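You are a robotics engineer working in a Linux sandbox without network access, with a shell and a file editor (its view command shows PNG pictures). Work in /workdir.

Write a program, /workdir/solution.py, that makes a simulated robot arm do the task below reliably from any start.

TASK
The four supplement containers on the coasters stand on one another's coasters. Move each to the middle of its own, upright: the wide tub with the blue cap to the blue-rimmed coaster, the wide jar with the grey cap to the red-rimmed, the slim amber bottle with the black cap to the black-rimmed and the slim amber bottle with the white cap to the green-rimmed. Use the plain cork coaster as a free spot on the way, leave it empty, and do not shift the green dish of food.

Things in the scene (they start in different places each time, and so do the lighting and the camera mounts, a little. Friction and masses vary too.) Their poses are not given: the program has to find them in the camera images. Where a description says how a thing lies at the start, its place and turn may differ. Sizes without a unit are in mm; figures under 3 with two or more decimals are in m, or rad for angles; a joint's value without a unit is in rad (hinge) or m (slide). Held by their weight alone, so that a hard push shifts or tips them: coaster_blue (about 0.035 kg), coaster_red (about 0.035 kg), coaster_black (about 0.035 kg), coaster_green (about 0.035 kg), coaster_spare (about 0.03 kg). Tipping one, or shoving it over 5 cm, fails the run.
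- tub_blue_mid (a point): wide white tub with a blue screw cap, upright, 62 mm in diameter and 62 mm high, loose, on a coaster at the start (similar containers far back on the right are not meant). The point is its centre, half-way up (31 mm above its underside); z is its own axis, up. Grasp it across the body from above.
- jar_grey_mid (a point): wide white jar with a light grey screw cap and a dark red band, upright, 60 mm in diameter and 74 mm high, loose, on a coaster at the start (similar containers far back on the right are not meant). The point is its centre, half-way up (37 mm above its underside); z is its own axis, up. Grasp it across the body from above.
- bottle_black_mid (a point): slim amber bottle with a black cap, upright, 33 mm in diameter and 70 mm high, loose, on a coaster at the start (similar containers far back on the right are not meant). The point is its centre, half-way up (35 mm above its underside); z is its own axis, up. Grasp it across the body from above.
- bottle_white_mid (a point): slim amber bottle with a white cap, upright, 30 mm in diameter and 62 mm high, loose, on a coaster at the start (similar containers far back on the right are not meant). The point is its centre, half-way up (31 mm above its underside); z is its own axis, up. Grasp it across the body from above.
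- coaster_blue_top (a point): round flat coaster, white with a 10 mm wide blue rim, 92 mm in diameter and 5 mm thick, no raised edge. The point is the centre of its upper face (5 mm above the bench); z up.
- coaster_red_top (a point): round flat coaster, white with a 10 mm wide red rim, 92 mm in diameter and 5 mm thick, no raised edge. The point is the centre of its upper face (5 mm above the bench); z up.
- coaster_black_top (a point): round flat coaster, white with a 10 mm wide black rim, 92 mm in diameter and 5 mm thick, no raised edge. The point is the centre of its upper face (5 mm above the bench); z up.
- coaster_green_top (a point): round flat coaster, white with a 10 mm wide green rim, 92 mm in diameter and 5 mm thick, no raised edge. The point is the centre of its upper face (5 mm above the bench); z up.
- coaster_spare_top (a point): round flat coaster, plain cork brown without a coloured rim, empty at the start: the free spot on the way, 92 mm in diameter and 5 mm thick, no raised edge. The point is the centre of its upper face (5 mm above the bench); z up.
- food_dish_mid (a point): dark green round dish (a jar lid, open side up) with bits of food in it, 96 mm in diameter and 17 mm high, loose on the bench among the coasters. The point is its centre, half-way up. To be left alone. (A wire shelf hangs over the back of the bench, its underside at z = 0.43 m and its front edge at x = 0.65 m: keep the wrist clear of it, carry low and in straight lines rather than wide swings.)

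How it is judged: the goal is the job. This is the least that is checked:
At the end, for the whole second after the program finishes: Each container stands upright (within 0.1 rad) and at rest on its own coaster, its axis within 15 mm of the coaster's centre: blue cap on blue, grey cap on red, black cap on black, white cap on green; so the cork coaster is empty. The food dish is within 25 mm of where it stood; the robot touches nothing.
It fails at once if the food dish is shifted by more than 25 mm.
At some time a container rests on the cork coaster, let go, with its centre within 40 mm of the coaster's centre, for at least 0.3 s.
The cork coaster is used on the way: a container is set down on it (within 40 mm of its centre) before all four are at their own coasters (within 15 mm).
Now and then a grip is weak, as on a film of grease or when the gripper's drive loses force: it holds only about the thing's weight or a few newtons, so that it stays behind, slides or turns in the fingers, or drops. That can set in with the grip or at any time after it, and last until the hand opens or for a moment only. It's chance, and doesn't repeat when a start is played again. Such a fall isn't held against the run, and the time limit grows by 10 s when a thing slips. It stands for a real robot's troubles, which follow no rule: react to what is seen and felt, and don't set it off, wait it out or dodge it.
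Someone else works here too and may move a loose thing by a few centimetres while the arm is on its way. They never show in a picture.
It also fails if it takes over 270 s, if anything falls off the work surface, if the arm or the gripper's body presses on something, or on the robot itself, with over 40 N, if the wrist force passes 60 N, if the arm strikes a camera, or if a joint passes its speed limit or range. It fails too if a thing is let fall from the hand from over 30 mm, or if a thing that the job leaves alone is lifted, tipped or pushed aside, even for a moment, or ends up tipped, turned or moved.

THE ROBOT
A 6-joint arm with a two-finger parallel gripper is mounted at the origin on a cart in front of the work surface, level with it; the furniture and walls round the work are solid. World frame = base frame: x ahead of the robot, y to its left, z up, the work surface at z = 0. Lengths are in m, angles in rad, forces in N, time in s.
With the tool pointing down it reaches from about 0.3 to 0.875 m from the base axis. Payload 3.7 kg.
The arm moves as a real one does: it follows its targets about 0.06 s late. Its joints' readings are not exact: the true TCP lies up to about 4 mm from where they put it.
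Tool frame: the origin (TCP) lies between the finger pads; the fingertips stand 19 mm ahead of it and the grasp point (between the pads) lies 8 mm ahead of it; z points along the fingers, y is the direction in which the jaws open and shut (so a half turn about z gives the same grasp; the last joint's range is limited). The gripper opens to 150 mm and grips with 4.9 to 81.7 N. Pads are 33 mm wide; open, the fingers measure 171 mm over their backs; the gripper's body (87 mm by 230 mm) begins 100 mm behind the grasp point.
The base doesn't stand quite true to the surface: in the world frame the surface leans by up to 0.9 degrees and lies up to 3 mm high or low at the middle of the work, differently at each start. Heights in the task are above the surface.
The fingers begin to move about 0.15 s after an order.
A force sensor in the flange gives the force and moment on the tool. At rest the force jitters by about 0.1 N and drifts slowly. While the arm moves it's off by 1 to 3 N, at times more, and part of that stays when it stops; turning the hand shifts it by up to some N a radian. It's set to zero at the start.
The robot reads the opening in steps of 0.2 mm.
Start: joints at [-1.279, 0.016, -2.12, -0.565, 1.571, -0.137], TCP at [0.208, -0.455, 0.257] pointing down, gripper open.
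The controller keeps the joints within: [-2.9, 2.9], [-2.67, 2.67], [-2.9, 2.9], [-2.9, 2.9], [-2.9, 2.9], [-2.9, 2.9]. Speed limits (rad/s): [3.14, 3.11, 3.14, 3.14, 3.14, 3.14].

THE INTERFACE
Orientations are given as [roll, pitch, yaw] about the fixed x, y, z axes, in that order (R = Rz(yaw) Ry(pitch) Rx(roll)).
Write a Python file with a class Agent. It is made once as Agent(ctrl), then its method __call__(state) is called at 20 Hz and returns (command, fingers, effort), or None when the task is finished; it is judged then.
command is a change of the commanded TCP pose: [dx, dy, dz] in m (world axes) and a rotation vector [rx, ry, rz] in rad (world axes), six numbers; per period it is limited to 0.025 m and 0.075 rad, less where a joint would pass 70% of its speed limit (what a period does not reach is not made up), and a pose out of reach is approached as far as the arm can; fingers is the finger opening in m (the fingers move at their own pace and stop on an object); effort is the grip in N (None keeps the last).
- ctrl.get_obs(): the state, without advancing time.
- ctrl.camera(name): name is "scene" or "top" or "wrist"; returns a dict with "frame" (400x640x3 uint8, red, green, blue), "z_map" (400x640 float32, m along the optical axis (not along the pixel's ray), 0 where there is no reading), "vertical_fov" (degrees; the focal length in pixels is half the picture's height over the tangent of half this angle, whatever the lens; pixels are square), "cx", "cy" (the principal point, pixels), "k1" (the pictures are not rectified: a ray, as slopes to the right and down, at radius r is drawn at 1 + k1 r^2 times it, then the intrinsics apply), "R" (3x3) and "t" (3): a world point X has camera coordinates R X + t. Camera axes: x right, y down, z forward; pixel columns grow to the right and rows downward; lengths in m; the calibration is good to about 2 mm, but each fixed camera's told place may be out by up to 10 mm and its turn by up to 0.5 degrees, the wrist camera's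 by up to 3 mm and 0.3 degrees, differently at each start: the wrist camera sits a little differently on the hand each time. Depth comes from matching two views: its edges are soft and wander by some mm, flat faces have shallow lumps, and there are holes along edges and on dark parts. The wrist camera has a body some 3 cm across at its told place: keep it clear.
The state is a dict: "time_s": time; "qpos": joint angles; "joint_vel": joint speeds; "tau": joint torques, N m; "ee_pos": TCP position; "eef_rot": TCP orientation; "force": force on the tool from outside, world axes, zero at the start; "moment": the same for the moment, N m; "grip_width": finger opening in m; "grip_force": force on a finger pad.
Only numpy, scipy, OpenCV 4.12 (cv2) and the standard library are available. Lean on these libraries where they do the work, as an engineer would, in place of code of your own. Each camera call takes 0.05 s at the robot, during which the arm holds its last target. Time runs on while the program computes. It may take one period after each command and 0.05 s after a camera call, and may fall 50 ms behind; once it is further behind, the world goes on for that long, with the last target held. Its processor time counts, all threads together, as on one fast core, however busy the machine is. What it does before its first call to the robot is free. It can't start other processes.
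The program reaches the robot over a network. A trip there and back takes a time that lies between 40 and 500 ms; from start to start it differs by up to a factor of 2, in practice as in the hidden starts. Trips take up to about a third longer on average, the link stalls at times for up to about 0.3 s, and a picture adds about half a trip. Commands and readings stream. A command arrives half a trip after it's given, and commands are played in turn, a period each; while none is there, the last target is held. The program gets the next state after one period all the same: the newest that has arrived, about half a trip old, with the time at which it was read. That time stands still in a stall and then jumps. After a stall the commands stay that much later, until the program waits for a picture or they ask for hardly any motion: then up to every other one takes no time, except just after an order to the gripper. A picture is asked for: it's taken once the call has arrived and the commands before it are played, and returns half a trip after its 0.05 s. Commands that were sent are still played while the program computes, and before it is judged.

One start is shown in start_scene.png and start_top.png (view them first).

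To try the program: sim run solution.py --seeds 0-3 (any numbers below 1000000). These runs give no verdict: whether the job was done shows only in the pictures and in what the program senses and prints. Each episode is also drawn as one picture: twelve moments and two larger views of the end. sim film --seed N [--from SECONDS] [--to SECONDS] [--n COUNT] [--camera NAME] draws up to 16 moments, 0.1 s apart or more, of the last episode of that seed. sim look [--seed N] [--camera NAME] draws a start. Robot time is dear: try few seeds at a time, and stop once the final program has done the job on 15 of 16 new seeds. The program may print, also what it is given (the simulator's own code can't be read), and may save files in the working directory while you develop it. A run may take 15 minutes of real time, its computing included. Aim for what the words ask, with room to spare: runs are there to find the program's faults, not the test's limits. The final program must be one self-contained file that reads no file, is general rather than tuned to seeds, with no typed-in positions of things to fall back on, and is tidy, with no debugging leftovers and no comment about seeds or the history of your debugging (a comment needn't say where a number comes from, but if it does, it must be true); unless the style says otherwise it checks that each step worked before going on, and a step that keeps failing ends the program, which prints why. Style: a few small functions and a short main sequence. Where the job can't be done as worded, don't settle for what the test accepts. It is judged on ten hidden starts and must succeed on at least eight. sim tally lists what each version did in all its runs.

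View /workdir/start_scene.png

View /workdir/start_top.png

```bash
cd /workdir; ls -la; sim --help; sim run --help; sim look --help; sim film --help; nproc; python3 -c "import cv2, scipy, numpy; print(cv2.__version__, scipy.__version__, numpy.__version__)"
```

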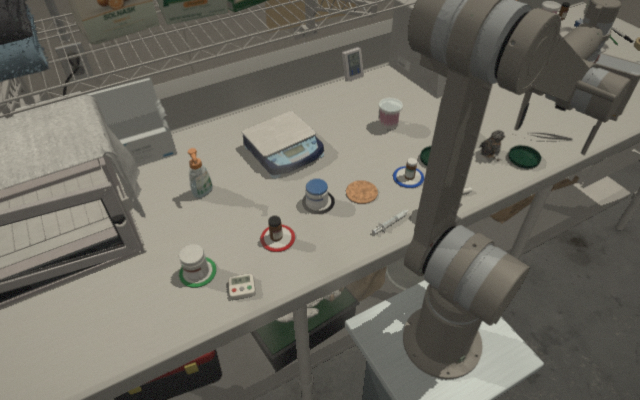

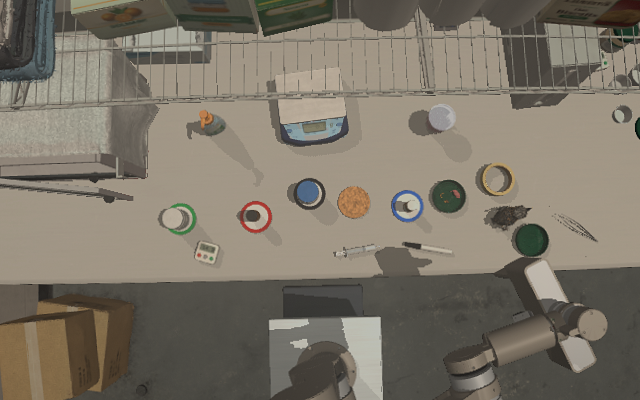

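```text
total 700
drwxr-xr-x  3 agent agent   4096 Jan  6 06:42 .
drwxr-xr-x 23 root  root    4096 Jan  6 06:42 ..
drwxr-xr-x  2 agent agent   4096 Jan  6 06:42 pics
-rw-r--r--  1 agent agent 395799 Jan  1  1970 start_scene.png
-rw-r--r--  1 agent agent 307054 Jan  1  1970 start_top.png
usage: sim [-h] {run,look,film,tally} ...

positional arguments:
  {run,look,film,tally}

options:
  -h, --help            show this help message and exit
usage: sim run [-h] [--seeds SEEDS] [--film] program

positional arguments:
  program

options:
  -h, --help     show this help message and exit
  --seeds SEEDS
  --film
usage: sim look [-h] [--seed SEED] [--camera CAMERA]

options:
  -h, --help       show this help message and exit
  --seed SEED
  --camera CAMERA
usage: sim film [-h] [--seed SEED] [--from START] [--to STOP] [--n N]
                [--camera CAMERA]

options:
  -h, --help       show this help message and exit
  --seed SEED
  --from START
  --to STOP
  --n N
  --camera CAMERA
4
4.12.0 1.16.1 2.3.5
```

```bash
cd /workdir; for s in 1 2 3 4 5 6; do sim look --seed $s --camera top; done; sim look --seed 1 --camera wrist; sim look --seed 1 --camera scene; ls pics
```

```text
picture: /workdir/pics/look_1.png
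picture: /workdir/pics/look_2.png
picture: /workdir/pics/look_3.png
picture: /workdir/pics/look_4.png
picture: /workdir/pics/look_5.png
picture: /workdir/pics/look_6.png
picture: /workdir/pics/look_7.png
picture: /workdir/pics/look_8.png
look_1.png
look_2.png
look_3.png
look_4.png
look_5.png
look_6.png
look_7.png
look_8.png
```

```bash
cd /workdir; python3 -c "
import cv2,numpy as np
im=[cv2.imread(f'pics/look_{i}.png') for i in range(1,9)]
print([i.shape for i in im])
cv2.imwrite('m.png',np.vstack([np.hstack(im[i:i+2]) for i in range(0,8,2)]))"
```

View /workdir/m.png

```text
[(400, 640, 3), (400, 640, 3), (400, 640, 3), (400, 640, 3), (400, 640, 3), (400, 640, 3), (400, 640, 3), (400, 640, 3)]
```

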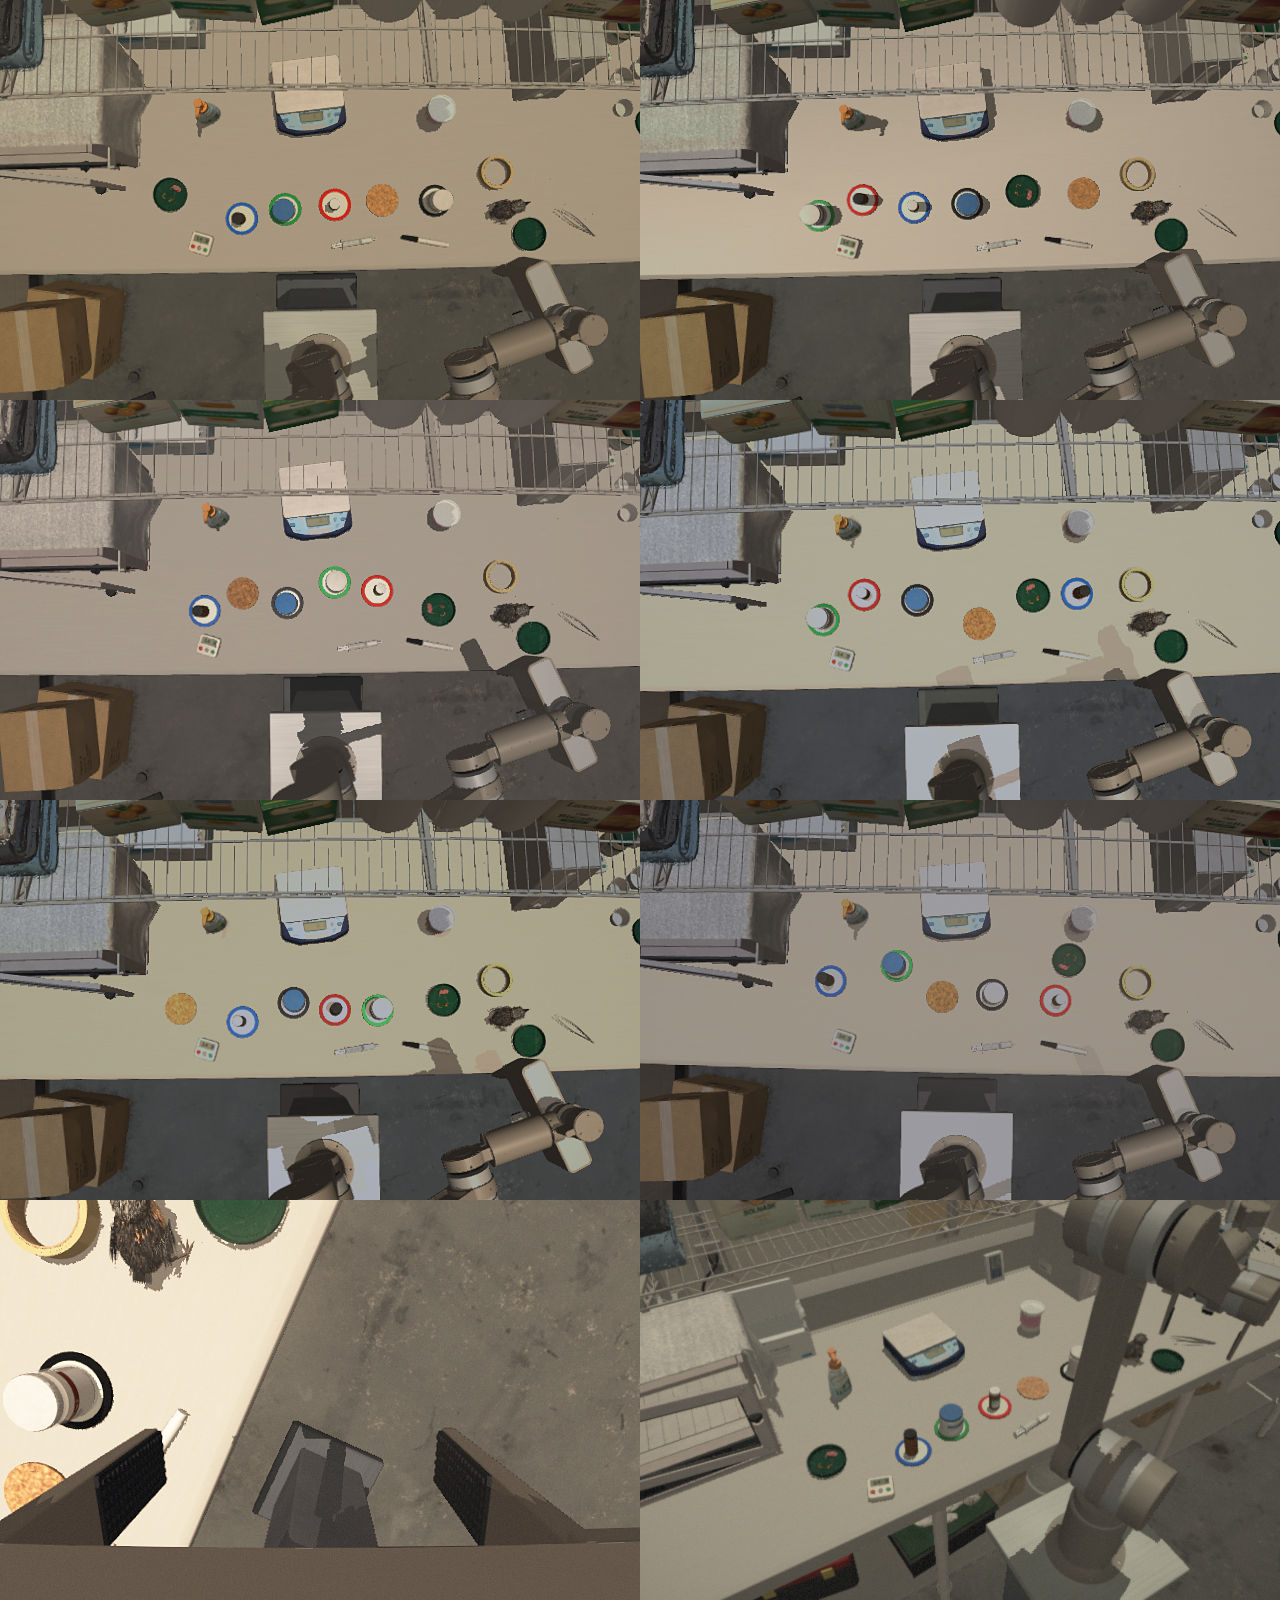

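```bash
cd /workdir; mkdir -p d; cat > probe.py <<'E'
import numpy as np, pickle, time
class Agent:
    def __init__(s,ctrl):
        s.c=ctrl; s.n=0
    def __call__(s,st):
        s.n+=1
        if s.n==1:
            d={k:s.c.camera(k) for k in ('top','scene','wrist')}
            d['st']=st
            pickle.dump(d,open('d/start_%d.pkl'%int(time.time()*1000),'wb'))
            print(st)
            for k in ('top','scene','wrist'):
                c=d[k]; print(k,{a:b for a,b in c.items() if a not in('frame','z_map')}, -np.array(c['R']).T@c['t'])
            print(s.c.get_obs()['time_s'])
        return None
E
sim run probe.py --seeds 0-1; ls d
```

```text
seed 0: ran (2.9 s)
  peaks (forces smoothed over 0.04 s; joint_speed as a share of its limit): {'wrist_N': 0.02, 'joint_speed': 0.0}
  printed:
    {'time_s': 0.0, 'qpos': array([-1.27881085,  0.01639567, -2.11960238, -0.56426819,  1.57080264,
           -0.13683206]), 'joint_vel': array([ 0.00150445, -0.00103595, -0.00246864, -0.00109109, -0.00250122,
           -0.00025224]), 'tau': array([-6.47174320e-02, -1.71906260e+01,  1.82593592e+01, -4.78080456e+00,
           -9.40777346e-03,  4.46185661e-03]), 'ee_pos': array([ 0.20786024, -0.45457302,  0.25718551]), 'eef_rot': array([-3.14145906e+00,  9.23944470e-04, -1.14197873e+00]), 'force': array([0., 0., 0.]), 'moment': array([-7.20445265e-05, -1.01368950e-03,  6.13191323e-04]), 'grip_force': 0.0, 'grip_width': 0.149947}
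    top {'vertical_fov': 44.749400383838015, 'cx': 314.5418398210514, 'cy': 205.32206594703416, 'k1': -0.09014059934021335, 'R': array([[-1.58098030e-04, -9.99974607e-01, -7.12460367e-03],
           [-9.98269117e-01,  5.76826123e-04, -5.88084776e-02],
           [ 5.88110939e-02,  7.10297431e-03, -9.98243859e-01]]), 't': array([0.03370767, 0.47663263, 1.35096784])} [0.39636107 0.02383599 1.37686555]
    scene {'vertical_fov': 45.25576189264139, 'cx': 323.498544559735, 'cy': 194.89286647861863, 'k1': -0.020171215829475037, 'R': array([[-0.52336691, -0.85161706, -0.02890438],
           [-0.59803101,  0.39126465, -0.69947901],
           [ 0.60699752, -0.34879845, -0.71406838]]), 't': array([0.23012783, 0.30165742, 1.03699413])} [-0.32861108  0.43965485  0.95813945]
    wrist {'vertical_fov': 53.91350136098842, 'cx': 317.5590979438648, 'cy': 208.26625705818762, 'k1': -0.05297215855685789, 'R': array([[-9.09455887e-01, -4.15800270e-01,  3.54387584e-04],
           [-4.04454484e-01,  8.84837007e-01,  2.31257523e-01],
           [-9.64705157e-02,  2.10175182e-01, -9.72892508e-01]]), 't': array([-0.00855297,  0.45434238,  0.56590127])} [ 0.23057505 -0.52451368  0.44549405]
    1.425
seed 1: ran (3.32 s)
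  peaks (forces smoothed over 0.04 s; joint_speed as a share of its limit): {'wrist_N': 0.02, 'joint_speed': 0.0}
  printed:
    {'time_s': 0.0, 'qpos': array([-1.27880203,  0.01641214, -2.11962317, -0.56428464,  1.57079987,
           -0.13679242]), 'joint_vel': array([-0.00065509,  0.00052263, -0.00282419, -0.00014225,  0.00356314,
            0.00283823]), 'tau': array([ 2.15726636e-01, -1.73244549e+01,  1.82158293e+01, -4.77190587e+00,
            2.30422744e-02,  1.06550388e-02]), 'ee_pos': array([ 0.20786211, -0.45456656,  0.2571707 ]), 'eef_rot': array([-3.14145900e+00,  9.44943421e-04, -1.14200954e+00]), 'force': array([0., 0., 0.]), 'moment': array([0.01174924, 0.00783237, 0.00442724]), 'grip_force': 0.0, 'grip_width': 0.149947}
    top {'vertical_fov': 44.749400383838015, 'cx': 314.5418398210514, 'cy': 205.32206594703416, 'k1': -0.09014059934021335, 'R': array([[-0.01911557, -0.9998079 ,  0.00432993],
           [-0.99956542,  0.01901338, -0.0225269 ],
           [ 0.02244024, -0.00475867, -0.99973686]]), 't': array([0.02914388, 0.43790624, 1.3576676 ])} [0.40780664 0.02727289 1.36704882]
    scene {'vertical_fov': 45.25576189264139, 'cx': 323.498544559735, 'cy': 194.89286647861863, 'k1': -0.020171215829475037, 'R': array([[-4.83560311e-01, -8.75311019e-01,  2.12465343e-04],
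           [-6.23377388e-01,  3.44210674e-01, -7.02082363e-01],
           [ 6.14467296e-01, -3.39631612e-01, -7.12095717e-01]]), 't': array([0.26478914, 0.32615402, 1.02601885])} [-0.29909647  0.4679756   0.95955436]
    wrist {'vertical_fov': 53.91350136098842, 'cx': 317.5590979438648, 'cy': 208.26625705818762, 'k1': -0.05297215855685789, 'R': array([[-9.09458457e-01, -4.15794642e-01,  3.60935645e-04],
           [-4.04447413e-01,  8.84839661e-01,  2.31259732e-01],
           [-9.64759275e-02,  2.10175139e-01, -9.72891981e-01]]), 't': array([-0.00855797,  0.45434197,  0.5658999 ])} [ 0.23057003 -0.52451624  0.44549156]
    1.8333
2 run
start_1799217811062.pkl
start_1799217811644.pkl
```

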